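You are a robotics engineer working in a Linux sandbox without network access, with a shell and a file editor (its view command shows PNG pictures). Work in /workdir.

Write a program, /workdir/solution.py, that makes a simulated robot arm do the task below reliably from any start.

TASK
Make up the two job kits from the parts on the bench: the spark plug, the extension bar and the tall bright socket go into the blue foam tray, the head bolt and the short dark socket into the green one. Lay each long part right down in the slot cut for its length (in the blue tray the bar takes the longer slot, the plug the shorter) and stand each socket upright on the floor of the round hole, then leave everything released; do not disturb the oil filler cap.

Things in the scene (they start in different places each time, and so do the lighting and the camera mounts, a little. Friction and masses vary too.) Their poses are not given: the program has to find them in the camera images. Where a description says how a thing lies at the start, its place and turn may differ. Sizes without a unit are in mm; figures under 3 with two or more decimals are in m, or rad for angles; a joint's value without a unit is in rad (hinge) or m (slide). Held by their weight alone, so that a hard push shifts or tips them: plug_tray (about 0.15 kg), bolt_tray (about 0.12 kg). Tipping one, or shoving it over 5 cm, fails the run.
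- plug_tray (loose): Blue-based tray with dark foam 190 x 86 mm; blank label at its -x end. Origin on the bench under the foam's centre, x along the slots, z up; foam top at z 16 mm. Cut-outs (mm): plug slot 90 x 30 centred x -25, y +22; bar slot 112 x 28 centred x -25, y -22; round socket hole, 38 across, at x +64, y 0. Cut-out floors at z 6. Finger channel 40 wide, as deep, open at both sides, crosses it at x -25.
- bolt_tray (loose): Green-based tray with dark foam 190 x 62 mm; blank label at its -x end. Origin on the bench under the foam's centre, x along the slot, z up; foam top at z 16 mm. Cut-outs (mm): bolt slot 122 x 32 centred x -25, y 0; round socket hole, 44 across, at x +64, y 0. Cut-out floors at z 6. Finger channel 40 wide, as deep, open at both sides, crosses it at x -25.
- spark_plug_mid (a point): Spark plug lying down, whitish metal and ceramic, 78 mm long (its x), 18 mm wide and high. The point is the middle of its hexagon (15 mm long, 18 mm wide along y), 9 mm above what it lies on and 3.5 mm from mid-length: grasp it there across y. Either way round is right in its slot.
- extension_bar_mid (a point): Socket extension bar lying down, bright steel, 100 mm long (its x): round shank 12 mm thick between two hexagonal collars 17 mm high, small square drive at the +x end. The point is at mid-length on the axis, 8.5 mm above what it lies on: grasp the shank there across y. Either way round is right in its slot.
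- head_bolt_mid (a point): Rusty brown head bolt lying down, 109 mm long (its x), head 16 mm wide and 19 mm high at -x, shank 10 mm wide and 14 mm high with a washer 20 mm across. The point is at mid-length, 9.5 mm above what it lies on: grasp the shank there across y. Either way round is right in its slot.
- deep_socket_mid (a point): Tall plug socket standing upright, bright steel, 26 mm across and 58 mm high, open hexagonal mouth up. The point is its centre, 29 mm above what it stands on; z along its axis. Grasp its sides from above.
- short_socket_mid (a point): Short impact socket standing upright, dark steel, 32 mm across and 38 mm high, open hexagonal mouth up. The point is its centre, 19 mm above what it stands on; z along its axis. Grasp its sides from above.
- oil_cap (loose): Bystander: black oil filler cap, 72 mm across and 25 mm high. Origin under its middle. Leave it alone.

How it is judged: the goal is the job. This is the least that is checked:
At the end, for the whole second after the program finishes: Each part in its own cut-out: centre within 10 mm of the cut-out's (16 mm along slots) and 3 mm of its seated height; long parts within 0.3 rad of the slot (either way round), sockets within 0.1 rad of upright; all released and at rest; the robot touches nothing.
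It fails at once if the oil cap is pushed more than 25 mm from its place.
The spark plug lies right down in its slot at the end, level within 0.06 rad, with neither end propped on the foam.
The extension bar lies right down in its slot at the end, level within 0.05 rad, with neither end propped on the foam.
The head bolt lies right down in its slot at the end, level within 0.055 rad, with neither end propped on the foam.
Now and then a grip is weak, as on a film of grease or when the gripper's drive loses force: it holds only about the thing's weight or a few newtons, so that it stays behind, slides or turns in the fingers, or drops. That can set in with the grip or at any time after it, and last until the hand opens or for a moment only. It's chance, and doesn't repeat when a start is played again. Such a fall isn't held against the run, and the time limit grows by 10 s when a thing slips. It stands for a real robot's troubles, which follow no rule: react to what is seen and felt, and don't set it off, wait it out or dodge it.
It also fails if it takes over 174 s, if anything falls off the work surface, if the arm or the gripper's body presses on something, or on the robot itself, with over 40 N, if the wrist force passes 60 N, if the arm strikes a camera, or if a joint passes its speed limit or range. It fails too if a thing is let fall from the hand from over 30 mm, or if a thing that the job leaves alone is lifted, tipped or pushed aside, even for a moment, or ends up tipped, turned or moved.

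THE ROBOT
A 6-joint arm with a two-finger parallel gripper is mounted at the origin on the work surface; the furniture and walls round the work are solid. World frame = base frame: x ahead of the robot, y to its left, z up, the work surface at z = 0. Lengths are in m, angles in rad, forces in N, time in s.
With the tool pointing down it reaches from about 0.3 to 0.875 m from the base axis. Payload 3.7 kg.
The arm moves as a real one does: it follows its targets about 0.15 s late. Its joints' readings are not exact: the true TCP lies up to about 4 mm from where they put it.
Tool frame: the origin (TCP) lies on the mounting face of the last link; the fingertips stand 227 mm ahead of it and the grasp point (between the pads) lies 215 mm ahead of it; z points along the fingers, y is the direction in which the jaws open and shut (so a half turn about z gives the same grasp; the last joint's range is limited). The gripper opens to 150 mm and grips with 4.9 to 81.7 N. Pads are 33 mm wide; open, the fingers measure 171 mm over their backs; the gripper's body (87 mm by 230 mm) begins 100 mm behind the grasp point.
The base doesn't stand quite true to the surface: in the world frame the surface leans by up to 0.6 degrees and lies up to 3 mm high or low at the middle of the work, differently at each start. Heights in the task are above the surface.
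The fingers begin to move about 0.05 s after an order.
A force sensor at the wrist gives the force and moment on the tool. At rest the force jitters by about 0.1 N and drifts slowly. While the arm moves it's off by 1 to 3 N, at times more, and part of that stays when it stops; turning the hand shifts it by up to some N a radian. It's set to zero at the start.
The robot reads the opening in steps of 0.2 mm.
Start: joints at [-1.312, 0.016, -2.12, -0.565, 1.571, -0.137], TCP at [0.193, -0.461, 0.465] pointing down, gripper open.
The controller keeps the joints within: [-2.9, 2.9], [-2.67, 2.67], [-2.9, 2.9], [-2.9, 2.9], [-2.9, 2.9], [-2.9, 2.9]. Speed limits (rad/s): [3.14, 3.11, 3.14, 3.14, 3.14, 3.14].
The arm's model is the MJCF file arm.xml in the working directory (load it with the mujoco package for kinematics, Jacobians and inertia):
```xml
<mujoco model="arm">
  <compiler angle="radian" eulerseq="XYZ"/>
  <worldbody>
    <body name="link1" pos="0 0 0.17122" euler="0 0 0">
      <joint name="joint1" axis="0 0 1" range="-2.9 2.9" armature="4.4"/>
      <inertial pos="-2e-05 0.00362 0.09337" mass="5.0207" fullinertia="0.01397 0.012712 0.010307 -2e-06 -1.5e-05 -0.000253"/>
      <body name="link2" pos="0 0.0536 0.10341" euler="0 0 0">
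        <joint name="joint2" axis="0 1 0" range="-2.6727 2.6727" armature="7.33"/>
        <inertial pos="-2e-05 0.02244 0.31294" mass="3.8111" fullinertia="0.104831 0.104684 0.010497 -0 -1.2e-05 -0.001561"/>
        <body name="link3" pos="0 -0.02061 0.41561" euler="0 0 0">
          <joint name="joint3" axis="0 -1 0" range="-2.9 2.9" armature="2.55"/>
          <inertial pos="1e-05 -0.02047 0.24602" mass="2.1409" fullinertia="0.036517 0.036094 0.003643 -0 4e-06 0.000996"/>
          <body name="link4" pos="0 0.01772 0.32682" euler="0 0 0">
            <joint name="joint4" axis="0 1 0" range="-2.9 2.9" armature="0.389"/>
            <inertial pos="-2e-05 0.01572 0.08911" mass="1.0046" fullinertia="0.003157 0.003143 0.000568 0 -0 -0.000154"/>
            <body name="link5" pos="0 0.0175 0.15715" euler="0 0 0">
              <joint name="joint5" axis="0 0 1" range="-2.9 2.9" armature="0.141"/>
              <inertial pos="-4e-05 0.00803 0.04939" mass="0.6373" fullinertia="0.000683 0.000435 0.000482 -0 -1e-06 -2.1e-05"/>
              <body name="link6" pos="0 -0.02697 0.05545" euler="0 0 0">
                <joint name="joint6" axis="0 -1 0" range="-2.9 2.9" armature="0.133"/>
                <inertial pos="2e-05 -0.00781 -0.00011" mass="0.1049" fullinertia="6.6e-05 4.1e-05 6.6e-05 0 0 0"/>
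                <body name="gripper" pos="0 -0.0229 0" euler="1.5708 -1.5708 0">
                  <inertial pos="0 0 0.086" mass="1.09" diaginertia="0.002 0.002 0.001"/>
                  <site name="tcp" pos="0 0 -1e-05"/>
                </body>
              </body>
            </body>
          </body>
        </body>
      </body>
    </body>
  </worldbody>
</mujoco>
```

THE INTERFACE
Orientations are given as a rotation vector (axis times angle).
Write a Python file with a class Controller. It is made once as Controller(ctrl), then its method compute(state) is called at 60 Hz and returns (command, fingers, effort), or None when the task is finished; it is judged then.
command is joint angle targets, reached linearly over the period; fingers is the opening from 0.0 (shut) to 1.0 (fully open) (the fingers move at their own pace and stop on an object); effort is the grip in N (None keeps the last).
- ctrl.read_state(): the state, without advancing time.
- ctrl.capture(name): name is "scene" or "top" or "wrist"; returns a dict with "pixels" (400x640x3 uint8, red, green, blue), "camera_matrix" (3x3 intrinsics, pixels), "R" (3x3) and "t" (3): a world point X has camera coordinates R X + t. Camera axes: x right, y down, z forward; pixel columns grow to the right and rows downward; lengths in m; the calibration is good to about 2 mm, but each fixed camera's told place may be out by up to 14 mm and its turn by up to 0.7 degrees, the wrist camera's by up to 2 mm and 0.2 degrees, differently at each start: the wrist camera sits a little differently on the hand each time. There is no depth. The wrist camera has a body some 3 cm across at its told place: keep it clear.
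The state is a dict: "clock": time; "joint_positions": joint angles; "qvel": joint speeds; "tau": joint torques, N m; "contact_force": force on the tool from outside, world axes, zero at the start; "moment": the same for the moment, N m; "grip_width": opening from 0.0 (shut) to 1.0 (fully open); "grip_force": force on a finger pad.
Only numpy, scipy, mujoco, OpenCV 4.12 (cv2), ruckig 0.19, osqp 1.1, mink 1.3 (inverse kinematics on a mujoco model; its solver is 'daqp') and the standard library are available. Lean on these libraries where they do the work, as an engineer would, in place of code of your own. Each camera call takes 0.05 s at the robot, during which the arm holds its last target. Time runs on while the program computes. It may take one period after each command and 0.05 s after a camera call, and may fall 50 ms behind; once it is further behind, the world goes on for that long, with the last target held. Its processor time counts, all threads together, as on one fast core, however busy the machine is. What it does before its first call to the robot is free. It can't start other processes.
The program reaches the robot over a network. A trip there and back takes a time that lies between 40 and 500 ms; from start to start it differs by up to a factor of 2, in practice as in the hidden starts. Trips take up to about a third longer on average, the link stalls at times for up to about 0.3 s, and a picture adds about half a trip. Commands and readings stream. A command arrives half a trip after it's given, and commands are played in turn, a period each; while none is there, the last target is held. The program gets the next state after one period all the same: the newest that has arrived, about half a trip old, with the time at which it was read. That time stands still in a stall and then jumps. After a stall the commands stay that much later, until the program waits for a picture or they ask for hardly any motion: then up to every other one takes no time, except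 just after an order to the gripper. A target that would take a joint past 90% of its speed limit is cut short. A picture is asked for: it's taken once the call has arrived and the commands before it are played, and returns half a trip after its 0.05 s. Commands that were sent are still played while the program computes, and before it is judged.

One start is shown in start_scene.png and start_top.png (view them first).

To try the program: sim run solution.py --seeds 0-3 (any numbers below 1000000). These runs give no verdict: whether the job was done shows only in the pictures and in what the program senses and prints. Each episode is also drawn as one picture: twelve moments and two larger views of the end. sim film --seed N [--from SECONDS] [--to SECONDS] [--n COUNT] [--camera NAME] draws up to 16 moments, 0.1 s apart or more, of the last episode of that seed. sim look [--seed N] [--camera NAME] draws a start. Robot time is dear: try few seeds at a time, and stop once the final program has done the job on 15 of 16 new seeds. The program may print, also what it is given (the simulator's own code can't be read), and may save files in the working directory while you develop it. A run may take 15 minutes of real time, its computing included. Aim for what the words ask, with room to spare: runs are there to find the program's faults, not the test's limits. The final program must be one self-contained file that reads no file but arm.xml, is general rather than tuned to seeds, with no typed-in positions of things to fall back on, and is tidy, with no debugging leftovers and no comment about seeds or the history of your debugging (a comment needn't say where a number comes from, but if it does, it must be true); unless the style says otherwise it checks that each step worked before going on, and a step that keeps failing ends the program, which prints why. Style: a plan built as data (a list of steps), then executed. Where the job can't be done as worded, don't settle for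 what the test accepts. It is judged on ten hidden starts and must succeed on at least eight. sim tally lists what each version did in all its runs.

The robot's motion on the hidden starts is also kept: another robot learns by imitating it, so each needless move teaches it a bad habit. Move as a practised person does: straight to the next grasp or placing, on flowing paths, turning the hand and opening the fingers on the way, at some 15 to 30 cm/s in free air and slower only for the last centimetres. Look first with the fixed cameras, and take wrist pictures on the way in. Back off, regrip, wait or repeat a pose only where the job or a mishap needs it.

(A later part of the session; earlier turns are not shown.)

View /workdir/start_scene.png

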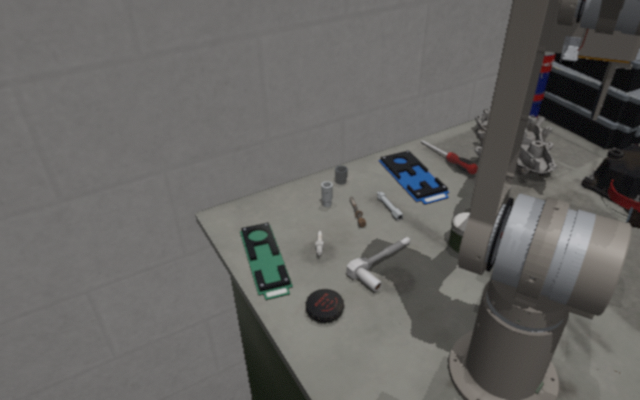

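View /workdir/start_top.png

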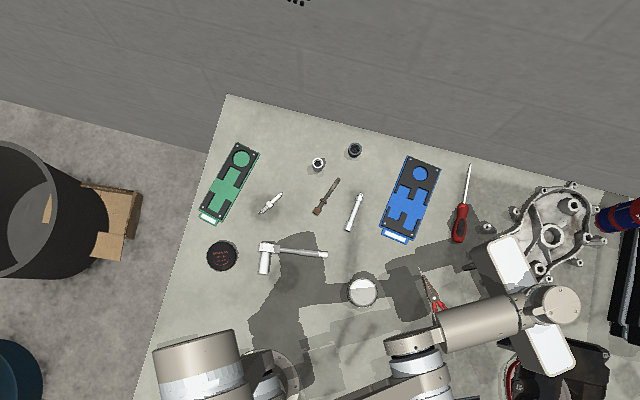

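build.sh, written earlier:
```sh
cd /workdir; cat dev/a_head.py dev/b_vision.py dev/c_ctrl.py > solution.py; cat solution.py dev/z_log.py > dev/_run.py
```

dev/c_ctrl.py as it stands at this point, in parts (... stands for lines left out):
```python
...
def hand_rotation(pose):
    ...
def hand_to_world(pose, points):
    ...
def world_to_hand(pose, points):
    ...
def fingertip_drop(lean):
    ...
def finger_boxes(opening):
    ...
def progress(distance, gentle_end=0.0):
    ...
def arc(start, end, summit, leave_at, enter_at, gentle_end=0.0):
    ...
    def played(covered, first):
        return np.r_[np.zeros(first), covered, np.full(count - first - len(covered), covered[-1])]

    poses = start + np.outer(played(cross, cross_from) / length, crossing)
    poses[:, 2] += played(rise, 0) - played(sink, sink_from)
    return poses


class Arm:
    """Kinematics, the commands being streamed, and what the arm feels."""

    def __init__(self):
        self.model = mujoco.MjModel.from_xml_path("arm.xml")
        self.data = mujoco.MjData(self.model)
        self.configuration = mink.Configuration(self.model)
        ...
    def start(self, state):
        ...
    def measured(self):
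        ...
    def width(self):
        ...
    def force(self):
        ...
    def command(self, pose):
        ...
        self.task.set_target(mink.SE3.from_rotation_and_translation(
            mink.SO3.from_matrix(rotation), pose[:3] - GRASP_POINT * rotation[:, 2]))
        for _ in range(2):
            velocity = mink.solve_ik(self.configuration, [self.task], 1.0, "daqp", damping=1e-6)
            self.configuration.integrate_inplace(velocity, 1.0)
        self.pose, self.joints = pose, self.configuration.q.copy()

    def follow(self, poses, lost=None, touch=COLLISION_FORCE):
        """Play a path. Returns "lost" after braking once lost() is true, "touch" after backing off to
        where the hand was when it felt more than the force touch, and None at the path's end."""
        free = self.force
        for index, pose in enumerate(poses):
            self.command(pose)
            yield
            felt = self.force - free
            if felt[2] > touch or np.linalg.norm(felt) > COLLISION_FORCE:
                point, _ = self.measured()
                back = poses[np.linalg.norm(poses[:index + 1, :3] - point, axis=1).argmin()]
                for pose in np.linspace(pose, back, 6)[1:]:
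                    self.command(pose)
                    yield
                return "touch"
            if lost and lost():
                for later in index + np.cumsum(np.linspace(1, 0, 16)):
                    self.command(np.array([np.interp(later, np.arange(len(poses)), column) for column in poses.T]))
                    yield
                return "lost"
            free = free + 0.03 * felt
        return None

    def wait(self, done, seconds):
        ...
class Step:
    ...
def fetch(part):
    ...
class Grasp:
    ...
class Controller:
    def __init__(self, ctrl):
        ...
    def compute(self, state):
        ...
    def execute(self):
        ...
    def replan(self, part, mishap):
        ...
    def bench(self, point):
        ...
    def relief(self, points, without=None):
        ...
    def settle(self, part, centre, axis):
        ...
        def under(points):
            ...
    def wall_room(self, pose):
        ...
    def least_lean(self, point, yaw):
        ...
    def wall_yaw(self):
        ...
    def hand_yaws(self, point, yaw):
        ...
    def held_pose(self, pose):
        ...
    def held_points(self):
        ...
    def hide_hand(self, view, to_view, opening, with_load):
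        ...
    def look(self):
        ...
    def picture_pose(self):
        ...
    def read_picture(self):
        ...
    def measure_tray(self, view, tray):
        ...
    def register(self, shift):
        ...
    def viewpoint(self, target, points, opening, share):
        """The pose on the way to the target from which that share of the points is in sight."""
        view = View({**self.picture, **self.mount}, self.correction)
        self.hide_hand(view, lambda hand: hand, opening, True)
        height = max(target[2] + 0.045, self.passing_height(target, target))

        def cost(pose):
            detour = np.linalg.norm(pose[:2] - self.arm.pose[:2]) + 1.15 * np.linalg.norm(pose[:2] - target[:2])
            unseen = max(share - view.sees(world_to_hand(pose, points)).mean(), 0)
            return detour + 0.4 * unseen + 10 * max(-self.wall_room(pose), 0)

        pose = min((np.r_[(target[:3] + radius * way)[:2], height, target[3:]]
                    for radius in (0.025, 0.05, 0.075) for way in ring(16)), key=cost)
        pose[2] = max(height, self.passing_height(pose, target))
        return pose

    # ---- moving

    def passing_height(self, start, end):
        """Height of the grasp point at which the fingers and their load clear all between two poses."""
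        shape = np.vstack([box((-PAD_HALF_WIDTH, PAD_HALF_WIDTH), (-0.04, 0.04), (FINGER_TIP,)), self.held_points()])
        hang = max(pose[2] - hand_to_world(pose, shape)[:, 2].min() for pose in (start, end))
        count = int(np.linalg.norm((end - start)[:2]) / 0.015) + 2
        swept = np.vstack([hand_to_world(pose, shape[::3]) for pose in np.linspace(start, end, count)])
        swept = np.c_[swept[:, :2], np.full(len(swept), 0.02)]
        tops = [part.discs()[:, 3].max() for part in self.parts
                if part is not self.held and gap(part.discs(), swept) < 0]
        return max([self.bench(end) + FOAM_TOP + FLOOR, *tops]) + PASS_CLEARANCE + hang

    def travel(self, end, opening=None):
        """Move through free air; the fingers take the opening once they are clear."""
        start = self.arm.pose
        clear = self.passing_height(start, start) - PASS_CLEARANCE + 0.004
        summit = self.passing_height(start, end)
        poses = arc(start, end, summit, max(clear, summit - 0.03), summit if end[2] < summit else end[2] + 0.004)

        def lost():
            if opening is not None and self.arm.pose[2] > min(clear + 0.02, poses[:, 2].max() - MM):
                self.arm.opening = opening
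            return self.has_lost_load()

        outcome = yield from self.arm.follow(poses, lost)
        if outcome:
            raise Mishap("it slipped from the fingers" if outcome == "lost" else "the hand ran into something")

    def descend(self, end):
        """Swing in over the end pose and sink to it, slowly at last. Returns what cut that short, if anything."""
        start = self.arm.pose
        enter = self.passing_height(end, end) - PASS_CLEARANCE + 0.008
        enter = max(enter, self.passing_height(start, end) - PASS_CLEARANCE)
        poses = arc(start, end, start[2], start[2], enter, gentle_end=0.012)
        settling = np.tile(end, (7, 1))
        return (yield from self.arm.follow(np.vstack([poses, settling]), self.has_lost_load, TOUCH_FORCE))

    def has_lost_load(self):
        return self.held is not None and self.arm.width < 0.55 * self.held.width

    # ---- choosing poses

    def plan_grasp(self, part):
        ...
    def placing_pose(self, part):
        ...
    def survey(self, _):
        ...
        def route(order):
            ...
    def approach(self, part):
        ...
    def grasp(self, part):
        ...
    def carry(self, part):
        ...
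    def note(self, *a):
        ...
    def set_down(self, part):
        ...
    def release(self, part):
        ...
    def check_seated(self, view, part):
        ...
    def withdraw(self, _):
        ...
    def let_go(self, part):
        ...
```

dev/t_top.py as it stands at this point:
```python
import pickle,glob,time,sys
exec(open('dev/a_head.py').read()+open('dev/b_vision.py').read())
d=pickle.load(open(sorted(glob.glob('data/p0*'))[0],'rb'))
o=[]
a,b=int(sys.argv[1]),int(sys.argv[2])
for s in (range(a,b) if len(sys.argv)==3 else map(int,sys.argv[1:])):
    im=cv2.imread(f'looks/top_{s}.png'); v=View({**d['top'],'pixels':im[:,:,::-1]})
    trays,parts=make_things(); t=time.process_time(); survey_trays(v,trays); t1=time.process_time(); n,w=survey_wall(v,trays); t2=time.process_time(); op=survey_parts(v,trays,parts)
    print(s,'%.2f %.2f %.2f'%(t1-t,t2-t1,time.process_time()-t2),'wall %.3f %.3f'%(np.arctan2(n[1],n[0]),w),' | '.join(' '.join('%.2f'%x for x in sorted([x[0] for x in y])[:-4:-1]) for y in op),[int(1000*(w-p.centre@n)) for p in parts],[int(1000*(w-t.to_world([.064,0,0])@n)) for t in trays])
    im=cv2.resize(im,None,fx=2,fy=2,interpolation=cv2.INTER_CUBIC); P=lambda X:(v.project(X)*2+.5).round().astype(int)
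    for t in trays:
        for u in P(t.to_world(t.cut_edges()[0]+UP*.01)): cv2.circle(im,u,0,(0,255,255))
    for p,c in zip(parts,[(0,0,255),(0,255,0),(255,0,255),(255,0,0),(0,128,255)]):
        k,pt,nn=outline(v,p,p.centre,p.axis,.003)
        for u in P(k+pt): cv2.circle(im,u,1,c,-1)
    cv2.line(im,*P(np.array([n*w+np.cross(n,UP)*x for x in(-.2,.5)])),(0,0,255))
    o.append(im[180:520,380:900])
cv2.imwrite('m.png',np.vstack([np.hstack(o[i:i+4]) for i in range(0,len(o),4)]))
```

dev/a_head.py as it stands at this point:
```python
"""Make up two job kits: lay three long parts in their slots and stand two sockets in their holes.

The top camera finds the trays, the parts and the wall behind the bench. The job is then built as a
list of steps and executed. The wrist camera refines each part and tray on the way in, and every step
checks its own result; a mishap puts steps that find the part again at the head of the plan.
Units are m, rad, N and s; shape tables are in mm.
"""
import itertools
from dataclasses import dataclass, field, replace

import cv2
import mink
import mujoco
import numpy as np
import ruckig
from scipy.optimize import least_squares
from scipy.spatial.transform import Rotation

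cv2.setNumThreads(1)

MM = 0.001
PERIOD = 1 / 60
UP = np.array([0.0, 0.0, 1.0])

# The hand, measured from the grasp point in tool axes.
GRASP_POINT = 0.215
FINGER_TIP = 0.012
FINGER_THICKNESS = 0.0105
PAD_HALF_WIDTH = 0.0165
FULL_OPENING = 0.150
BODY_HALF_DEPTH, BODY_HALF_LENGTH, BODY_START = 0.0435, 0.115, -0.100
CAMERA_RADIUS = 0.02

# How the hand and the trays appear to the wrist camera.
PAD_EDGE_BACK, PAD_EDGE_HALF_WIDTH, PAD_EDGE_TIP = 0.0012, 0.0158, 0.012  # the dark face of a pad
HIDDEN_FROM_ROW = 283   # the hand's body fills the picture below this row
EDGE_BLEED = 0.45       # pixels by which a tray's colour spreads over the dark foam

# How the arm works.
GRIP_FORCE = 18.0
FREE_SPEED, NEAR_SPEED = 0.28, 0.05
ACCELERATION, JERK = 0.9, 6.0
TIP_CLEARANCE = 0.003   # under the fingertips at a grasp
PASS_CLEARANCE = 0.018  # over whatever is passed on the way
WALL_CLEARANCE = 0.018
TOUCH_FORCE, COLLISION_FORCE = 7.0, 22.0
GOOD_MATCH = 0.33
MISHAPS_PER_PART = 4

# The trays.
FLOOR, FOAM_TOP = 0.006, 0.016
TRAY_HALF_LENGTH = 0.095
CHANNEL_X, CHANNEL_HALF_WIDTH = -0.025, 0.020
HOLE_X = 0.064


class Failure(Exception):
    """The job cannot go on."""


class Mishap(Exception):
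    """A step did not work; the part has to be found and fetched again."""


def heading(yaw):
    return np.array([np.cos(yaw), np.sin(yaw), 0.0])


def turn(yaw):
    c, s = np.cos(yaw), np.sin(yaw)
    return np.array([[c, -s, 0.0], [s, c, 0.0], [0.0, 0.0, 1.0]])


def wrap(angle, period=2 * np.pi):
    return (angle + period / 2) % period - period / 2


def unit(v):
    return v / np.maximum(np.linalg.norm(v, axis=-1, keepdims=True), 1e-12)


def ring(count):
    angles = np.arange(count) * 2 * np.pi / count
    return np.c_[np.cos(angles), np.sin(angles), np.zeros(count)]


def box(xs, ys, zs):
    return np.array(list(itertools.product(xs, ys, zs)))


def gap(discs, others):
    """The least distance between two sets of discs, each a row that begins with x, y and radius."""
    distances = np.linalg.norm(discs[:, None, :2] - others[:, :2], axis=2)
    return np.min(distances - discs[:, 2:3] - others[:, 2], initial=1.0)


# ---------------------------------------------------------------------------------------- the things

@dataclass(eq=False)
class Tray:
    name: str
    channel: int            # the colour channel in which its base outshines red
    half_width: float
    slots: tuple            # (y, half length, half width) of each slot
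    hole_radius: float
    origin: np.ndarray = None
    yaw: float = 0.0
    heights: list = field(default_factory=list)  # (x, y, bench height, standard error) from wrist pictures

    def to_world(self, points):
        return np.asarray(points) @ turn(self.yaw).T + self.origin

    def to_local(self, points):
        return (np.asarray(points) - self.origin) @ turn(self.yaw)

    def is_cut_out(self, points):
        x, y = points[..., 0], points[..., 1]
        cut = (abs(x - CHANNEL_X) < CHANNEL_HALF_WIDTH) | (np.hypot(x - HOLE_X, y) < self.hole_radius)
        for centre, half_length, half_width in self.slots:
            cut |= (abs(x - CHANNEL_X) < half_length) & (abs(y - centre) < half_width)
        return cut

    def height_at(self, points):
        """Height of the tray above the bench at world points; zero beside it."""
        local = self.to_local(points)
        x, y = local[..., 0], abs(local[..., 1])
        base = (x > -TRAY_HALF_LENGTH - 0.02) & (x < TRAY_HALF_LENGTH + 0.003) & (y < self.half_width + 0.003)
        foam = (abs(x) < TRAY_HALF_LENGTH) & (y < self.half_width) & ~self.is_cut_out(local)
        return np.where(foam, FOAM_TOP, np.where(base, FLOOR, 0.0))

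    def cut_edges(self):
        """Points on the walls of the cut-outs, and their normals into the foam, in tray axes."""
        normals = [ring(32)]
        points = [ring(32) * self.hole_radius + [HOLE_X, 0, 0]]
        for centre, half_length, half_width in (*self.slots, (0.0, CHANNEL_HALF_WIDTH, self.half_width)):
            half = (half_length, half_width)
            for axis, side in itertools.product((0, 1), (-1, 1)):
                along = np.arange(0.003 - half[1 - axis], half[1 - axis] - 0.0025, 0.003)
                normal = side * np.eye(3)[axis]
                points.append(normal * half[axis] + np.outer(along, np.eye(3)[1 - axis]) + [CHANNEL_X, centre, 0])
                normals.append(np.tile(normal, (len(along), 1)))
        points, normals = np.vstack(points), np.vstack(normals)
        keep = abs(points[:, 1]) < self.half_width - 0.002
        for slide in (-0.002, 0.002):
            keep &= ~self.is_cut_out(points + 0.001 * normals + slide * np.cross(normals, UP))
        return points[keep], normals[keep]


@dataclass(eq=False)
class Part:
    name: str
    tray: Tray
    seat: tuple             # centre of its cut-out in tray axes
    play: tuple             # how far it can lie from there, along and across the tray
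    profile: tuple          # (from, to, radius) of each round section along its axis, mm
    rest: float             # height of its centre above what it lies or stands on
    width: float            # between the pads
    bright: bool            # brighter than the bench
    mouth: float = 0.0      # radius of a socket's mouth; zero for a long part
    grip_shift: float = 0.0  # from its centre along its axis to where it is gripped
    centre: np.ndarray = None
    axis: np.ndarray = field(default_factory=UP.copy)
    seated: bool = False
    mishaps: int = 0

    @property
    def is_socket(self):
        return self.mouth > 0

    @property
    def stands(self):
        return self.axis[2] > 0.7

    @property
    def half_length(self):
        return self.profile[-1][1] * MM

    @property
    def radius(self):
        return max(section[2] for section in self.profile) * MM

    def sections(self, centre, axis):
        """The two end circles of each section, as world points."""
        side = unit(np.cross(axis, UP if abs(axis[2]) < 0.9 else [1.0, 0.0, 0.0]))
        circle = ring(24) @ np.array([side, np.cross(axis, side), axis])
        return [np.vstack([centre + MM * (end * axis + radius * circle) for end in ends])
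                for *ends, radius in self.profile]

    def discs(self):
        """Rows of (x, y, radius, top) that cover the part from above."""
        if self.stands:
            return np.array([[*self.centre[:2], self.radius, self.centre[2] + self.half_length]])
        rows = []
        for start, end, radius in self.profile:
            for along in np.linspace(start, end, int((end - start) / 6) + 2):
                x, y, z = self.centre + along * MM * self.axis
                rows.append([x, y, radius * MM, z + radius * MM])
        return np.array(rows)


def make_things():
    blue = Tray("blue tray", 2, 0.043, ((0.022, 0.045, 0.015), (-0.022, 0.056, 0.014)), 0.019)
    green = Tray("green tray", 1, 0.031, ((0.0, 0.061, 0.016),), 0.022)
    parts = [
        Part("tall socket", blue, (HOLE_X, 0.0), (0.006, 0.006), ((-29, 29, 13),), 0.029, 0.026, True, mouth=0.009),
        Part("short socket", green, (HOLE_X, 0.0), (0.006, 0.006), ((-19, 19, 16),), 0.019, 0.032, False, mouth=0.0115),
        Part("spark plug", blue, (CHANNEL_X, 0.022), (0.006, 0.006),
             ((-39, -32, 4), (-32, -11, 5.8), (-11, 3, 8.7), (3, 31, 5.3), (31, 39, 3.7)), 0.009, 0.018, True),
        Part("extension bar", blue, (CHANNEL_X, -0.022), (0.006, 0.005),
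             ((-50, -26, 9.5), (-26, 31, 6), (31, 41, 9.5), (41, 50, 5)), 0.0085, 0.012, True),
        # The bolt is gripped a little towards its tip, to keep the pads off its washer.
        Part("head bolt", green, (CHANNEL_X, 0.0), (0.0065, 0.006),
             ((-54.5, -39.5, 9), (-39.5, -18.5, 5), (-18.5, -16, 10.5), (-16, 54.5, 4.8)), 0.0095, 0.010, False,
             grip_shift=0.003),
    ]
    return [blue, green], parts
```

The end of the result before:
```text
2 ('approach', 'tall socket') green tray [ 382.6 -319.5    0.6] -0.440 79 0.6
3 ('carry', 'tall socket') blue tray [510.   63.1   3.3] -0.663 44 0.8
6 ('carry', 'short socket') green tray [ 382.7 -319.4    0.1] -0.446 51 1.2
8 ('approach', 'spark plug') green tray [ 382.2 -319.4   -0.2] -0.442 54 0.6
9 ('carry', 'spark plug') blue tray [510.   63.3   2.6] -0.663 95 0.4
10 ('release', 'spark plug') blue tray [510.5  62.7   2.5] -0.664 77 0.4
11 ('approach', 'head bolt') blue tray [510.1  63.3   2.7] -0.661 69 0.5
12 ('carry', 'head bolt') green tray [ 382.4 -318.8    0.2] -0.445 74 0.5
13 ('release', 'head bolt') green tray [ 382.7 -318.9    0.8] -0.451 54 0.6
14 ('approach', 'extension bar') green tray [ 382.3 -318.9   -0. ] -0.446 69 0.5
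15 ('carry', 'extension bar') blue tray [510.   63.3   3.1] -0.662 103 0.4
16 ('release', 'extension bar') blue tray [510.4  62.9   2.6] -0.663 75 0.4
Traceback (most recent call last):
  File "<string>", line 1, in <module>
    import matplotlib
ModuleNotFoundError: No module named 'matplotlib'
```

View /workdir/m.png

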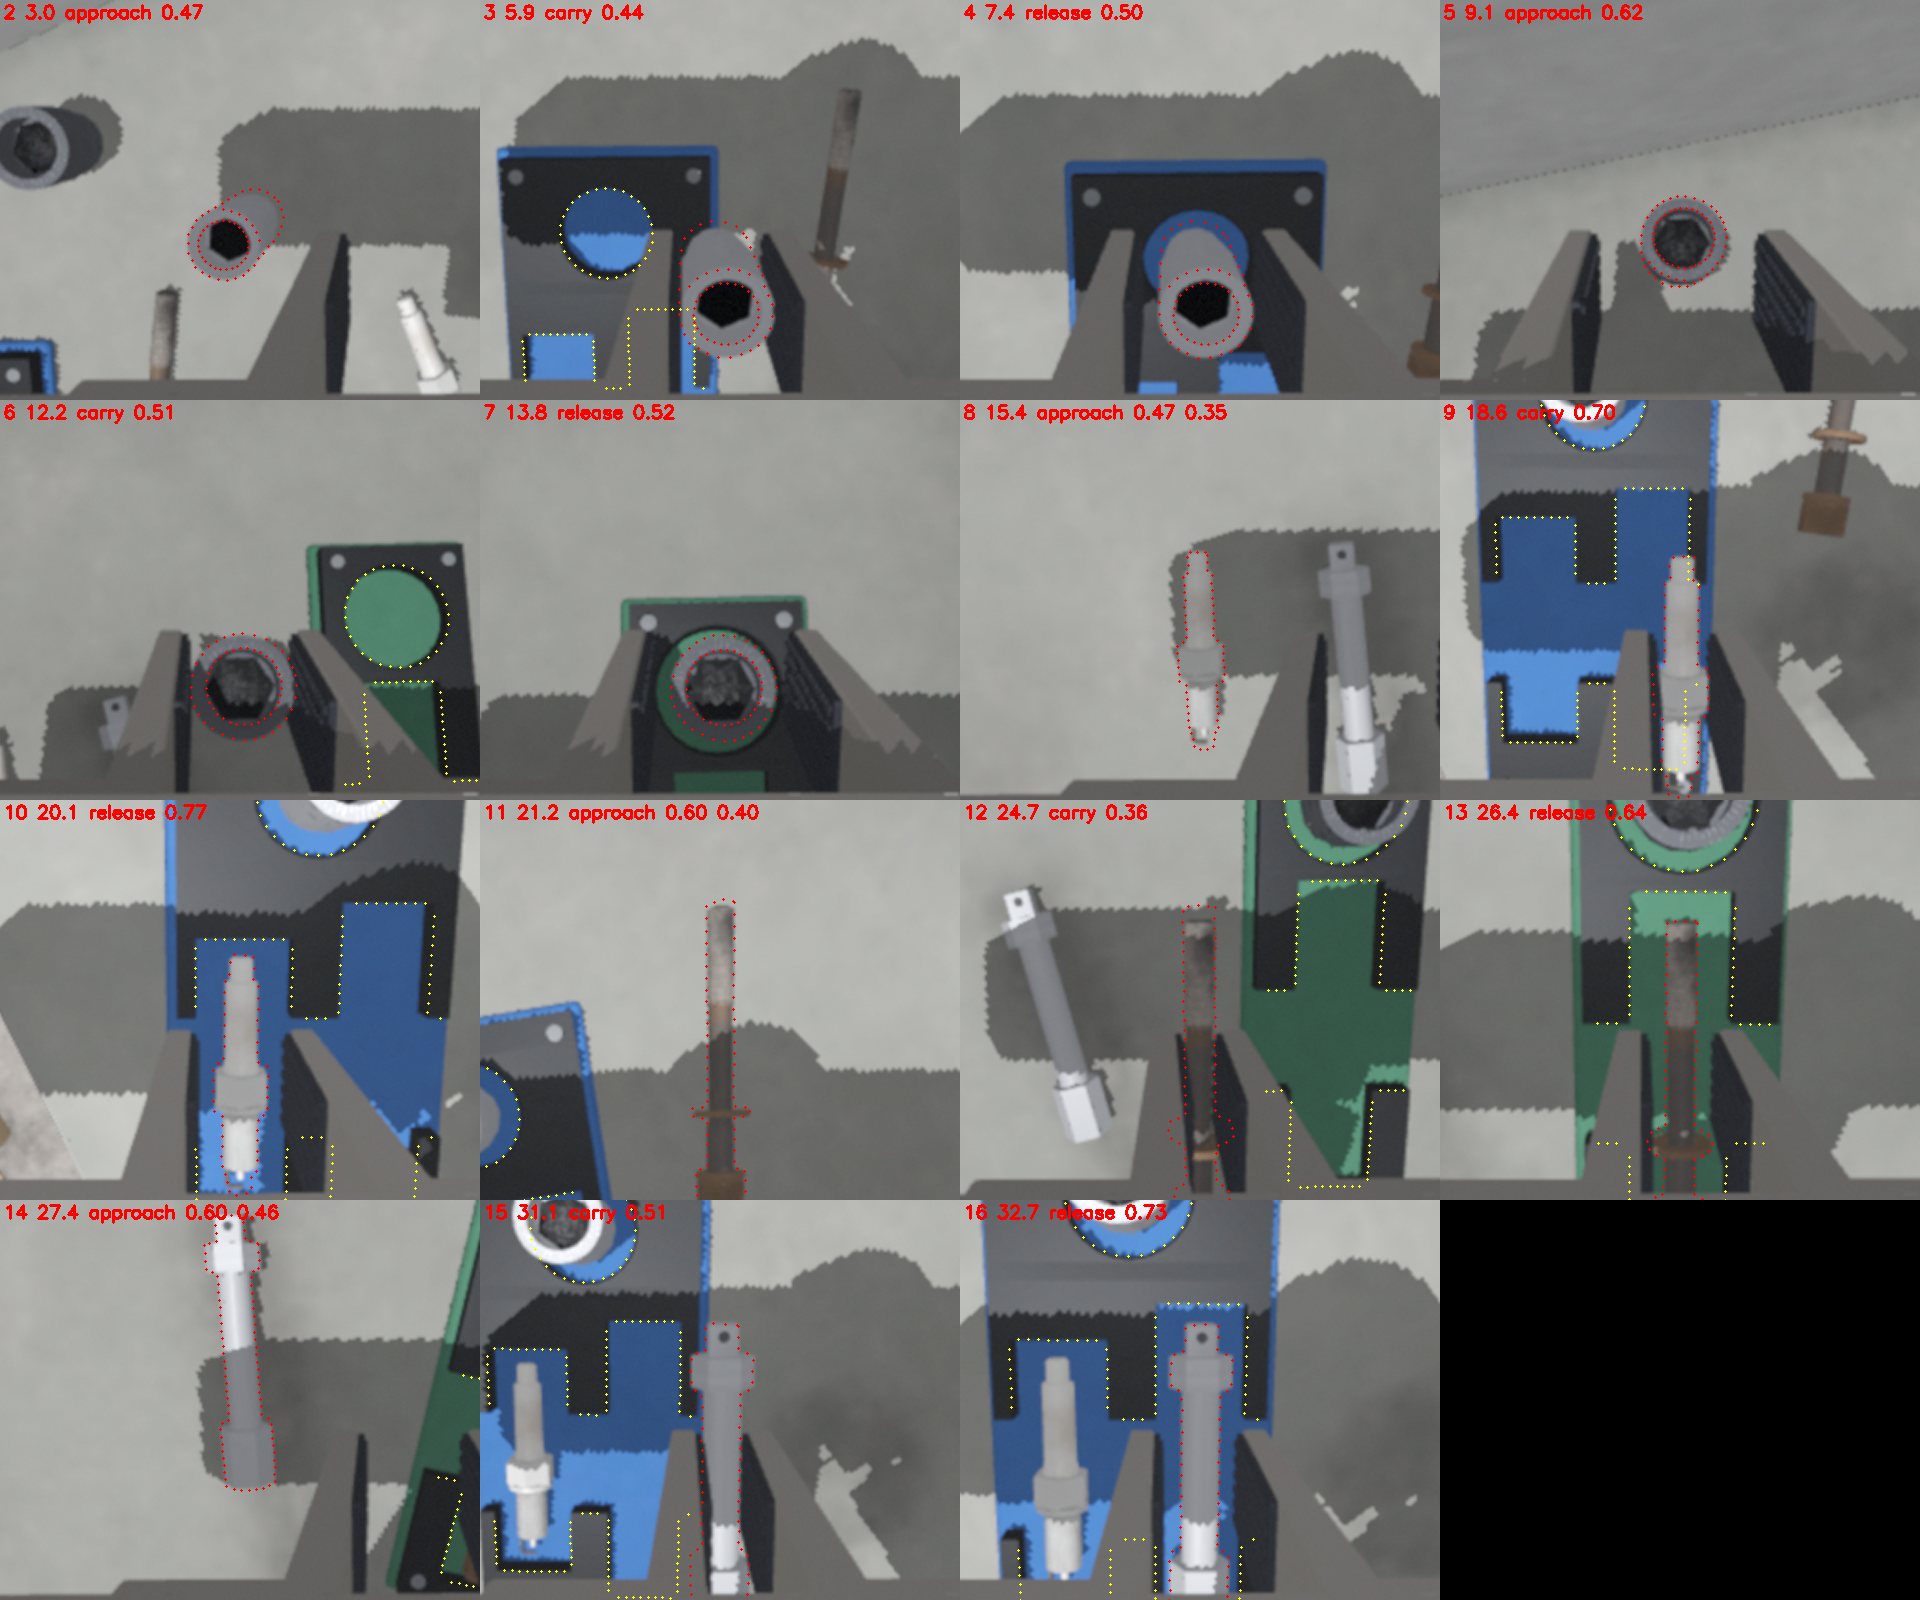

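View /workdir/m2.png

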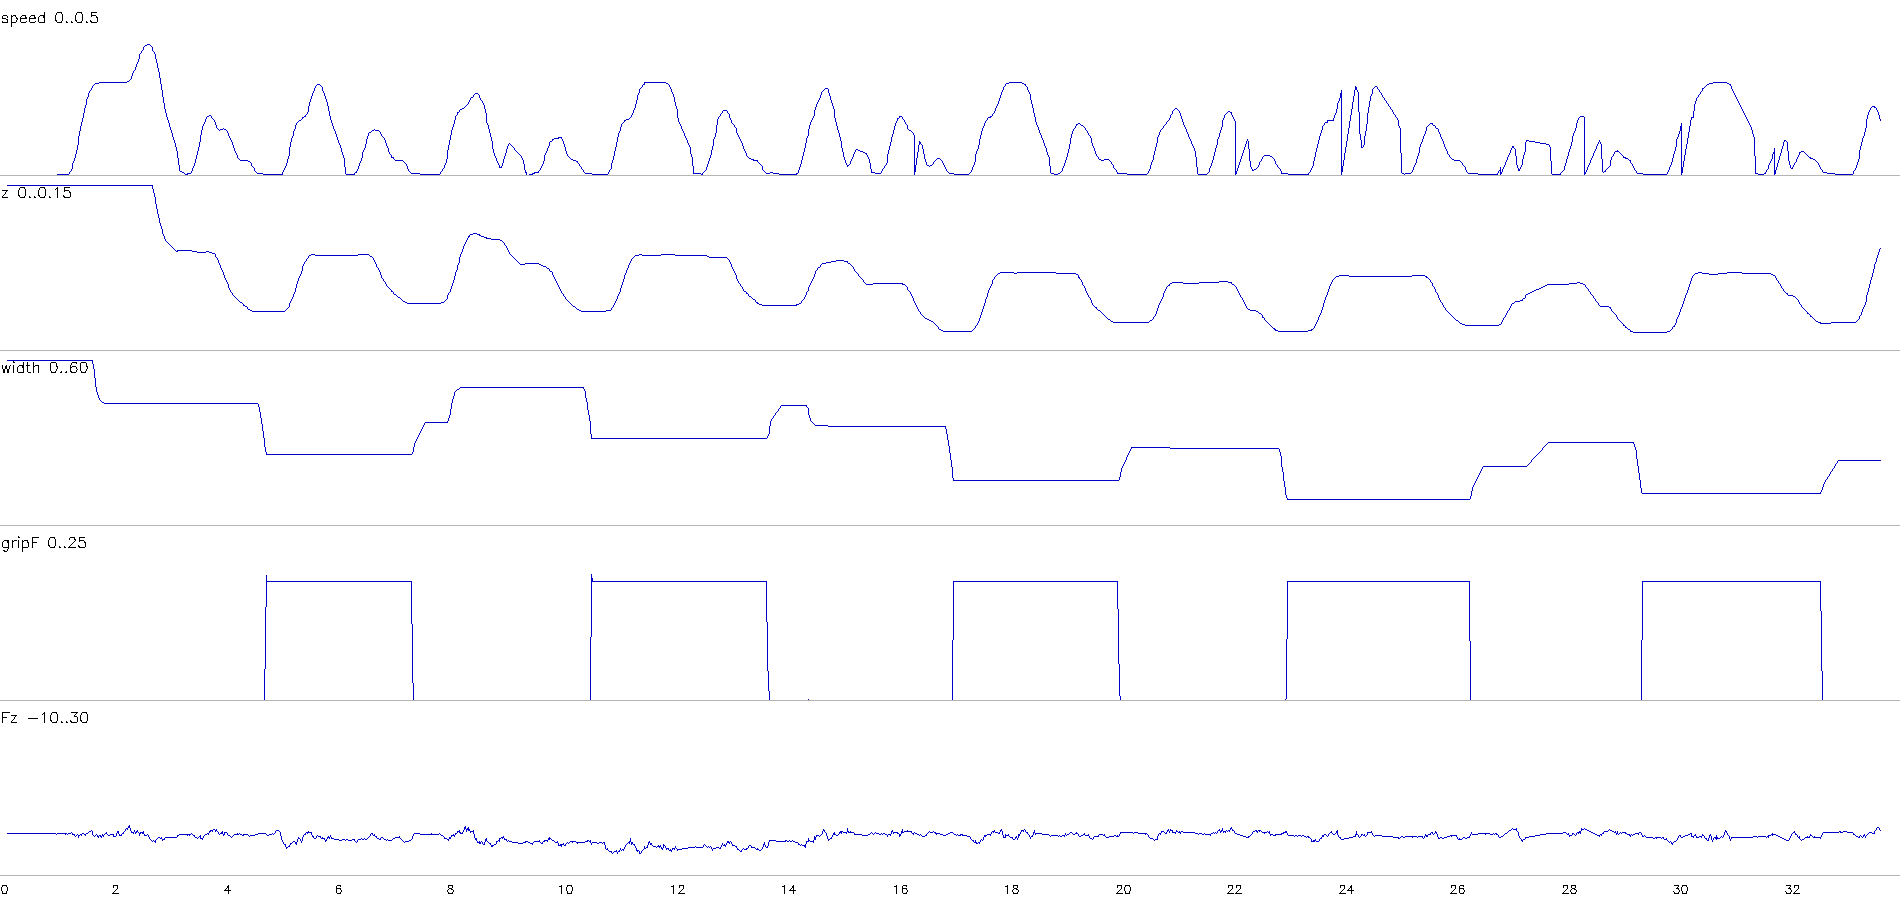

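```bash
cd /workdir; python - <<'E'
s=open('dev/c_ctrl.py').read()
a=s.index("def arc("); b=s.index("class Arm:")
s=s[:a]+'''def arc(start, end, floor, gentle_end=0.0):
    """Poses of one flowing move that rises, crosses over and sinks to the end.

    floor holds the least heights at evenly spaced points of the crossing. The three parts of the move
    overlap as far as it allows."""
    summit = max(floor.max(), start[2], end[2])
    crossing = (end - start) * [1, 1, 0, 1, 1]
    length = max(np.linalg.norm(crossing[:2]), 0.18 * abs(crossing[3]), 0.3 * abs(crossing[4]), 1e-6)
    rise, cross, sink = progress(summit - start[2]), progress(length), progress(summit - end[2], gentle_end)
    needed = np.interp(cross / length, np.linspace(0, 1, len(floor)), floor) - 1e-6
    ticks = np.flatnonzero((cross > MM) & (cross < length - MM))
    cross_from = np.max(np.searchsorted(rise, needed[ticks] - start[2]) - ticks, initial=0)

    def earliest(sink):
        allowed = np.searchsorted(sink, summit - needed[ticks])
        return np.max((cross_from + ticks - allowed)[allowed < len(sink)], initial=max(len(rise) - 6, 0))

    # Where there is time to spare, the sinking is spread over the crossing.
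    crossed = cross_from + len(cross)
    while not gentle_end and earliest(sink) + len(sink) < crossed - 3 and len(sink) > 1:
        sink = np.interp(np.linspace(0, 1, len(sink) + 2), np.linspace(0, 1, len(sink)), sink)
    sink_from = earliest(sink)
    count = max(len(rise), crossed, sink_from + len(sink))

    def played(covered, first):
        return np.r_[np.zeros(first), covered, np.full(count - first - len(covered), covered[-1])]

    poses = start + np.outer(played(cross, cross_from) / length, crossing)
    poses[:, 2] += played(rise, 0) - played(sink, sink_from)
    return poses


'''+s[b:]
a=s.index("    def passing_height"); b=s.index("    def has_lost_load")
s=s[:a]+'''    def passing_heights(self, poses):
        """For each pose, the height of the grasp point at which the fingers and their load just clear all below."""
        span = max(self.arm.width, self.arm.opening) / 2 + FINGER_THICKNESS
        shape = np.vstack([box((-PAD_HALF_WIDTH, PAD_HALF_WIDTH), np.linspace(-span, span, 5), (FINGER_TIP,)),
                           self.held_points()[::6]])
        discs = np.vstack([part.discs() for part in self.parts if part is not self.held])
        lowest_top = self.bench(poses[-1]) + FOAM_TOP + FLOOR
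        heights = []
        for pose in poses:
            points = hand_to_world(pose, shape)
            distances = np.linalg.norm(points[:, None, :2] - discs[:, :2], axis=2).min(axis=0)
            top = np.max(discs[distances < discs[:, 2] + 0.018, 3], initial=lowest_top)
            heights.append(top + pose[2] - points[:, 2].min())
        return np.array(heights)

    def path(self, end, gentle_end=0.0):
        """A move from the present pose that passes well over everything, and closer only at its ends."""
        start = self.arm.pose
        length = np.linalg.norm((end - start)[:2])
        shares = np.linspace(0, 1, int(length / 0.012) + 4)
        clearance = np.minimum(0.005 + 0.4 * length * np.minimum(shares, 1 - shares), PASS_CLEARANCE)
        return arc(start, end, self.passing_heights(start + np.outer(shares, end - start)) + clearance, gentle_end)

    def travel(self, end, opening=None):
        """Move through free air; the fingers take the opening once they are clear."""
        poses = self.path(end)
        clear = min(self.passing_heights(poses[:1])[0], poses[:, 2].max() - MM)
        for index in np.flatnonzero(poses[:, 2] >= clear)[:1]:
            self.arm.queue_opening(opening, index + 12)
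        outcome = yield from self.arm.follow(poses, self.has_lost_load)
        if outcome:
            raise Mishap("it slipped from the fingers" if outcome == "lost" else "the hand ran into something")

    def descend(self, end):
        """Swing in over the end pose and sink to it, slowly at last. Returns what cut that short, if anything."""
        poses = np.vstack([self.path(end, gentle_end=0.012), np.tile(end, (6, 1))])
        return (yield from self.arm.follow(poses, self.has_lost_load, TOUCH_FORCE))

'''+s[b:]
s=s.replace('''        for index in np.flatnonzero(poses[:, 2] >= clear)[:1]:
            self.arm.queue_opening(opening, index + 12)
        outcome = yield from self.arm.follow(poses, self.has_lost_load)
''','''        clear_from = min(np.argmax(poses[:, 2] >= clear) + 10, len(poses) - 1)
        outcome = yield from self.arm.follow(poses, self.has_lost_load, openings={clear_from: opening} if opening else {})
''')
s=s.replace("def follow(self, poses, lost=None, touch=COLLISION_FORCE):","def follow(self, poses, lost, touch=COLLISION_FORCE, openings=()):")
s=s.replace("""            self.command(pose)
            yield
            felt""","""            self.command(pose)
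            if index in openings:
                self.opening = openings[index]
            yield
            felt""").replace("if lost and lost():","if lost():")
s=s.replace("height = max(target[2] + 0.045, self.passing_height(target, target))","height = target[2] + 0.045")
s=s.replace("pose[2] = max(height, self.passing_height(pose, target))","pose[2] = max(height, self.passing_heights(np.linspace(pose, target, 7)).max() + PASS_CLEARANCE)")
s=s.replace("""        start = self.arm.pose
        end = start + np.r_[0.08 * UP, 0, 0]
        yield from self.arm.follow(arc(start, end, end[2], end[2], end[2]))""","""        yield from self.travel(self.arm.pose + np.r_[0.08 * UP, 0, 0])""")
open('dev/c_ctrl.py','w').write(s)
s=open('dev/a_head.py').read()
s=s.replace("0.28, 0.05","0.27, 0.05")
open('dev/a_head.py','w').write(s)
E
sh dev/build.sh; sim run dev/_run.py --seeds 20,11,23,32
```

```text
seed 20: ran (36.43 s, 0.66 s of it while the program computed)
  peaks (forces smoothed over 0.04 s; joint_speed as a share of its limit): {'wrist_N': 5.72, 'joint_speed': 0.58}
  printed:
      6.9 carry tall socket 0.5306 [ 0.87 -0.7   0.47] 1.0
      8.6 release tall socket 0.5809 [1.05 0.59] 0.0006
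      13.3 carry short socket 0.508 [ 0.23 -0.67  0.01] 1.0
      14.9 release short socket 0.4569 [0.21 0.84] 0.0008
      19.5 carry extension bar 0.4845 [ 0.2  -0.68  0.  ] 1.0
      21.1 release extension bar 0.7203 [1.09 0.04] 0.0
      25.8 carry head bolt 0.4394 [ 0.33 -1.09  0.  ] 1.0
      27.4 release head bolt 0.5972 [3.55 1.18] 0.0013
      32.3 carry spark plug 0.6155 [-0.51 -0.29 -0.  ] 1.0
      33.8 release spark plug 0.7426 [1.05 0.36] 0.0004
    Both kits are made up.
    data/r_226044552.pkl
seed 11: ran (33.63 s, 0.49 s of it while the program computed)
  peaks (forces smoothed over 0.04 s; joint_speed as a share of its limit): {'wrist_N': 15.61, 'joint_speed': 0.39}
  printed:
      5.8 carry tall socket 0.5862 [ 0.39 -0.31  0.02] 1.0
      7.4 release tall socket 0.5798 [0.31 0.39] 0.0004
      11.8 carry short socket 0.6161 [-0.46 -0.27 -0.09] 1.0
      13.4 release short socket 0.5845 [0.57 0.41] 0.0004
      18.1 carry spark plug 0.6477 [ 0.18  0.24 -0.  ] 1.0
      19.6 release spark plug 0.7538 [1.28 0.97] 0.0017
      24.1 carry extension bar 0.3413 [19.82 -0.04 -0.04] 1.0
      25.5 release extension bar 0.7602 [0.78 1.31] 0.0013
      29.8 carry head bolt 0.4213 [-0.29 -0.41 -0.  ] 1.0
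      31.3 release head bolt 0.6477 [3.15 0.89] 0.0009
    Both kits are made up.
    data/r_226048546.pkl
seed 23: ran (34.65 s, 0.61 s of it while the program computed)
  peaks (forces smoothed over 0.04 s; joint_speed as a share of its limit): {'wrist_N': 2.85, 'joint_speed': 0.37}
  printed:
      5.6 carry short socket 0.5161 [-0.  0.  0.] 1.0
      7.5 release short socket 0.4994 [0.28 0.41] 0.0004
      12.2 carry tall socket 0.5384 [ 0.39 -0.31  0.06] 1.0
      13.9 release tall socket 0.5861 [0.4 0.3] 0.0003
      18.6 carry spark plug 0.3578 [14.67 -4.08  0.02] 1.0
      20.2 release spark plug 0.7297 [0.69 0.27] 0.0003
      24.7 carry head bolt 0.2946 [  6.45 -16.09   0.01] 1.0
      26.2 release head bolt 0.5724 [3.14 0.43] 0.0006
      30.9 carry extension bar 0.4797 [-0.34 -0.12 -0.  ] 1.0
      32.3 release extension bar 0.7036 [0.54 0.09] 0.0002
    Both kits are made up.
    data/r_226044051.pkl
seed 32: ran (30.48 s, 0.6 s of it while the program computed)
  peaks (forces smoothed over 0.04 s; joint_speed as a share of its limit): {'wrist_N': 2.78, 'joint_speed': 0.37}
  printed:
      5.8 carry tall socket 0.4744 [-0.81  0.99 -0.25] 1.0
      7.5 release tall socket 0.5315 [1.43 0.92] 0.0009
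      12.5 carry short socket 0.5472 [-0.51  0.49 -0.16] 1.0
      14.1 release short socket 0.5054 [0.62 0.32] 0.0003
      18.3 carry head bolt 0.3737 [0.85 0.58 0.  ] 1.0
      19.8 release head bolt 0.6046 [2.2  1.59] 0.0018
      24.5 carry spark plug 0.6098 [0.27 0.42 0.  ] 1.0
      25.9 release spark plug 0.7732 [0.35 0.93] 0.0009
    28.8 s, grasp extension bar: the fingers closed to 0 mm.
    Stopped: todo.
    data/r_226047367.pkl
seed 11 drawn, picture: /workdir/pics/film_14_11.png
seed 20 drawn, picture: /workdir/pics/film_14_20.png
seed 23 drawn, picture: /workdir/pics/film_14_23.png
seed 32 drawn, picture: /workdir/pics/film_14_32.png
4 run
```

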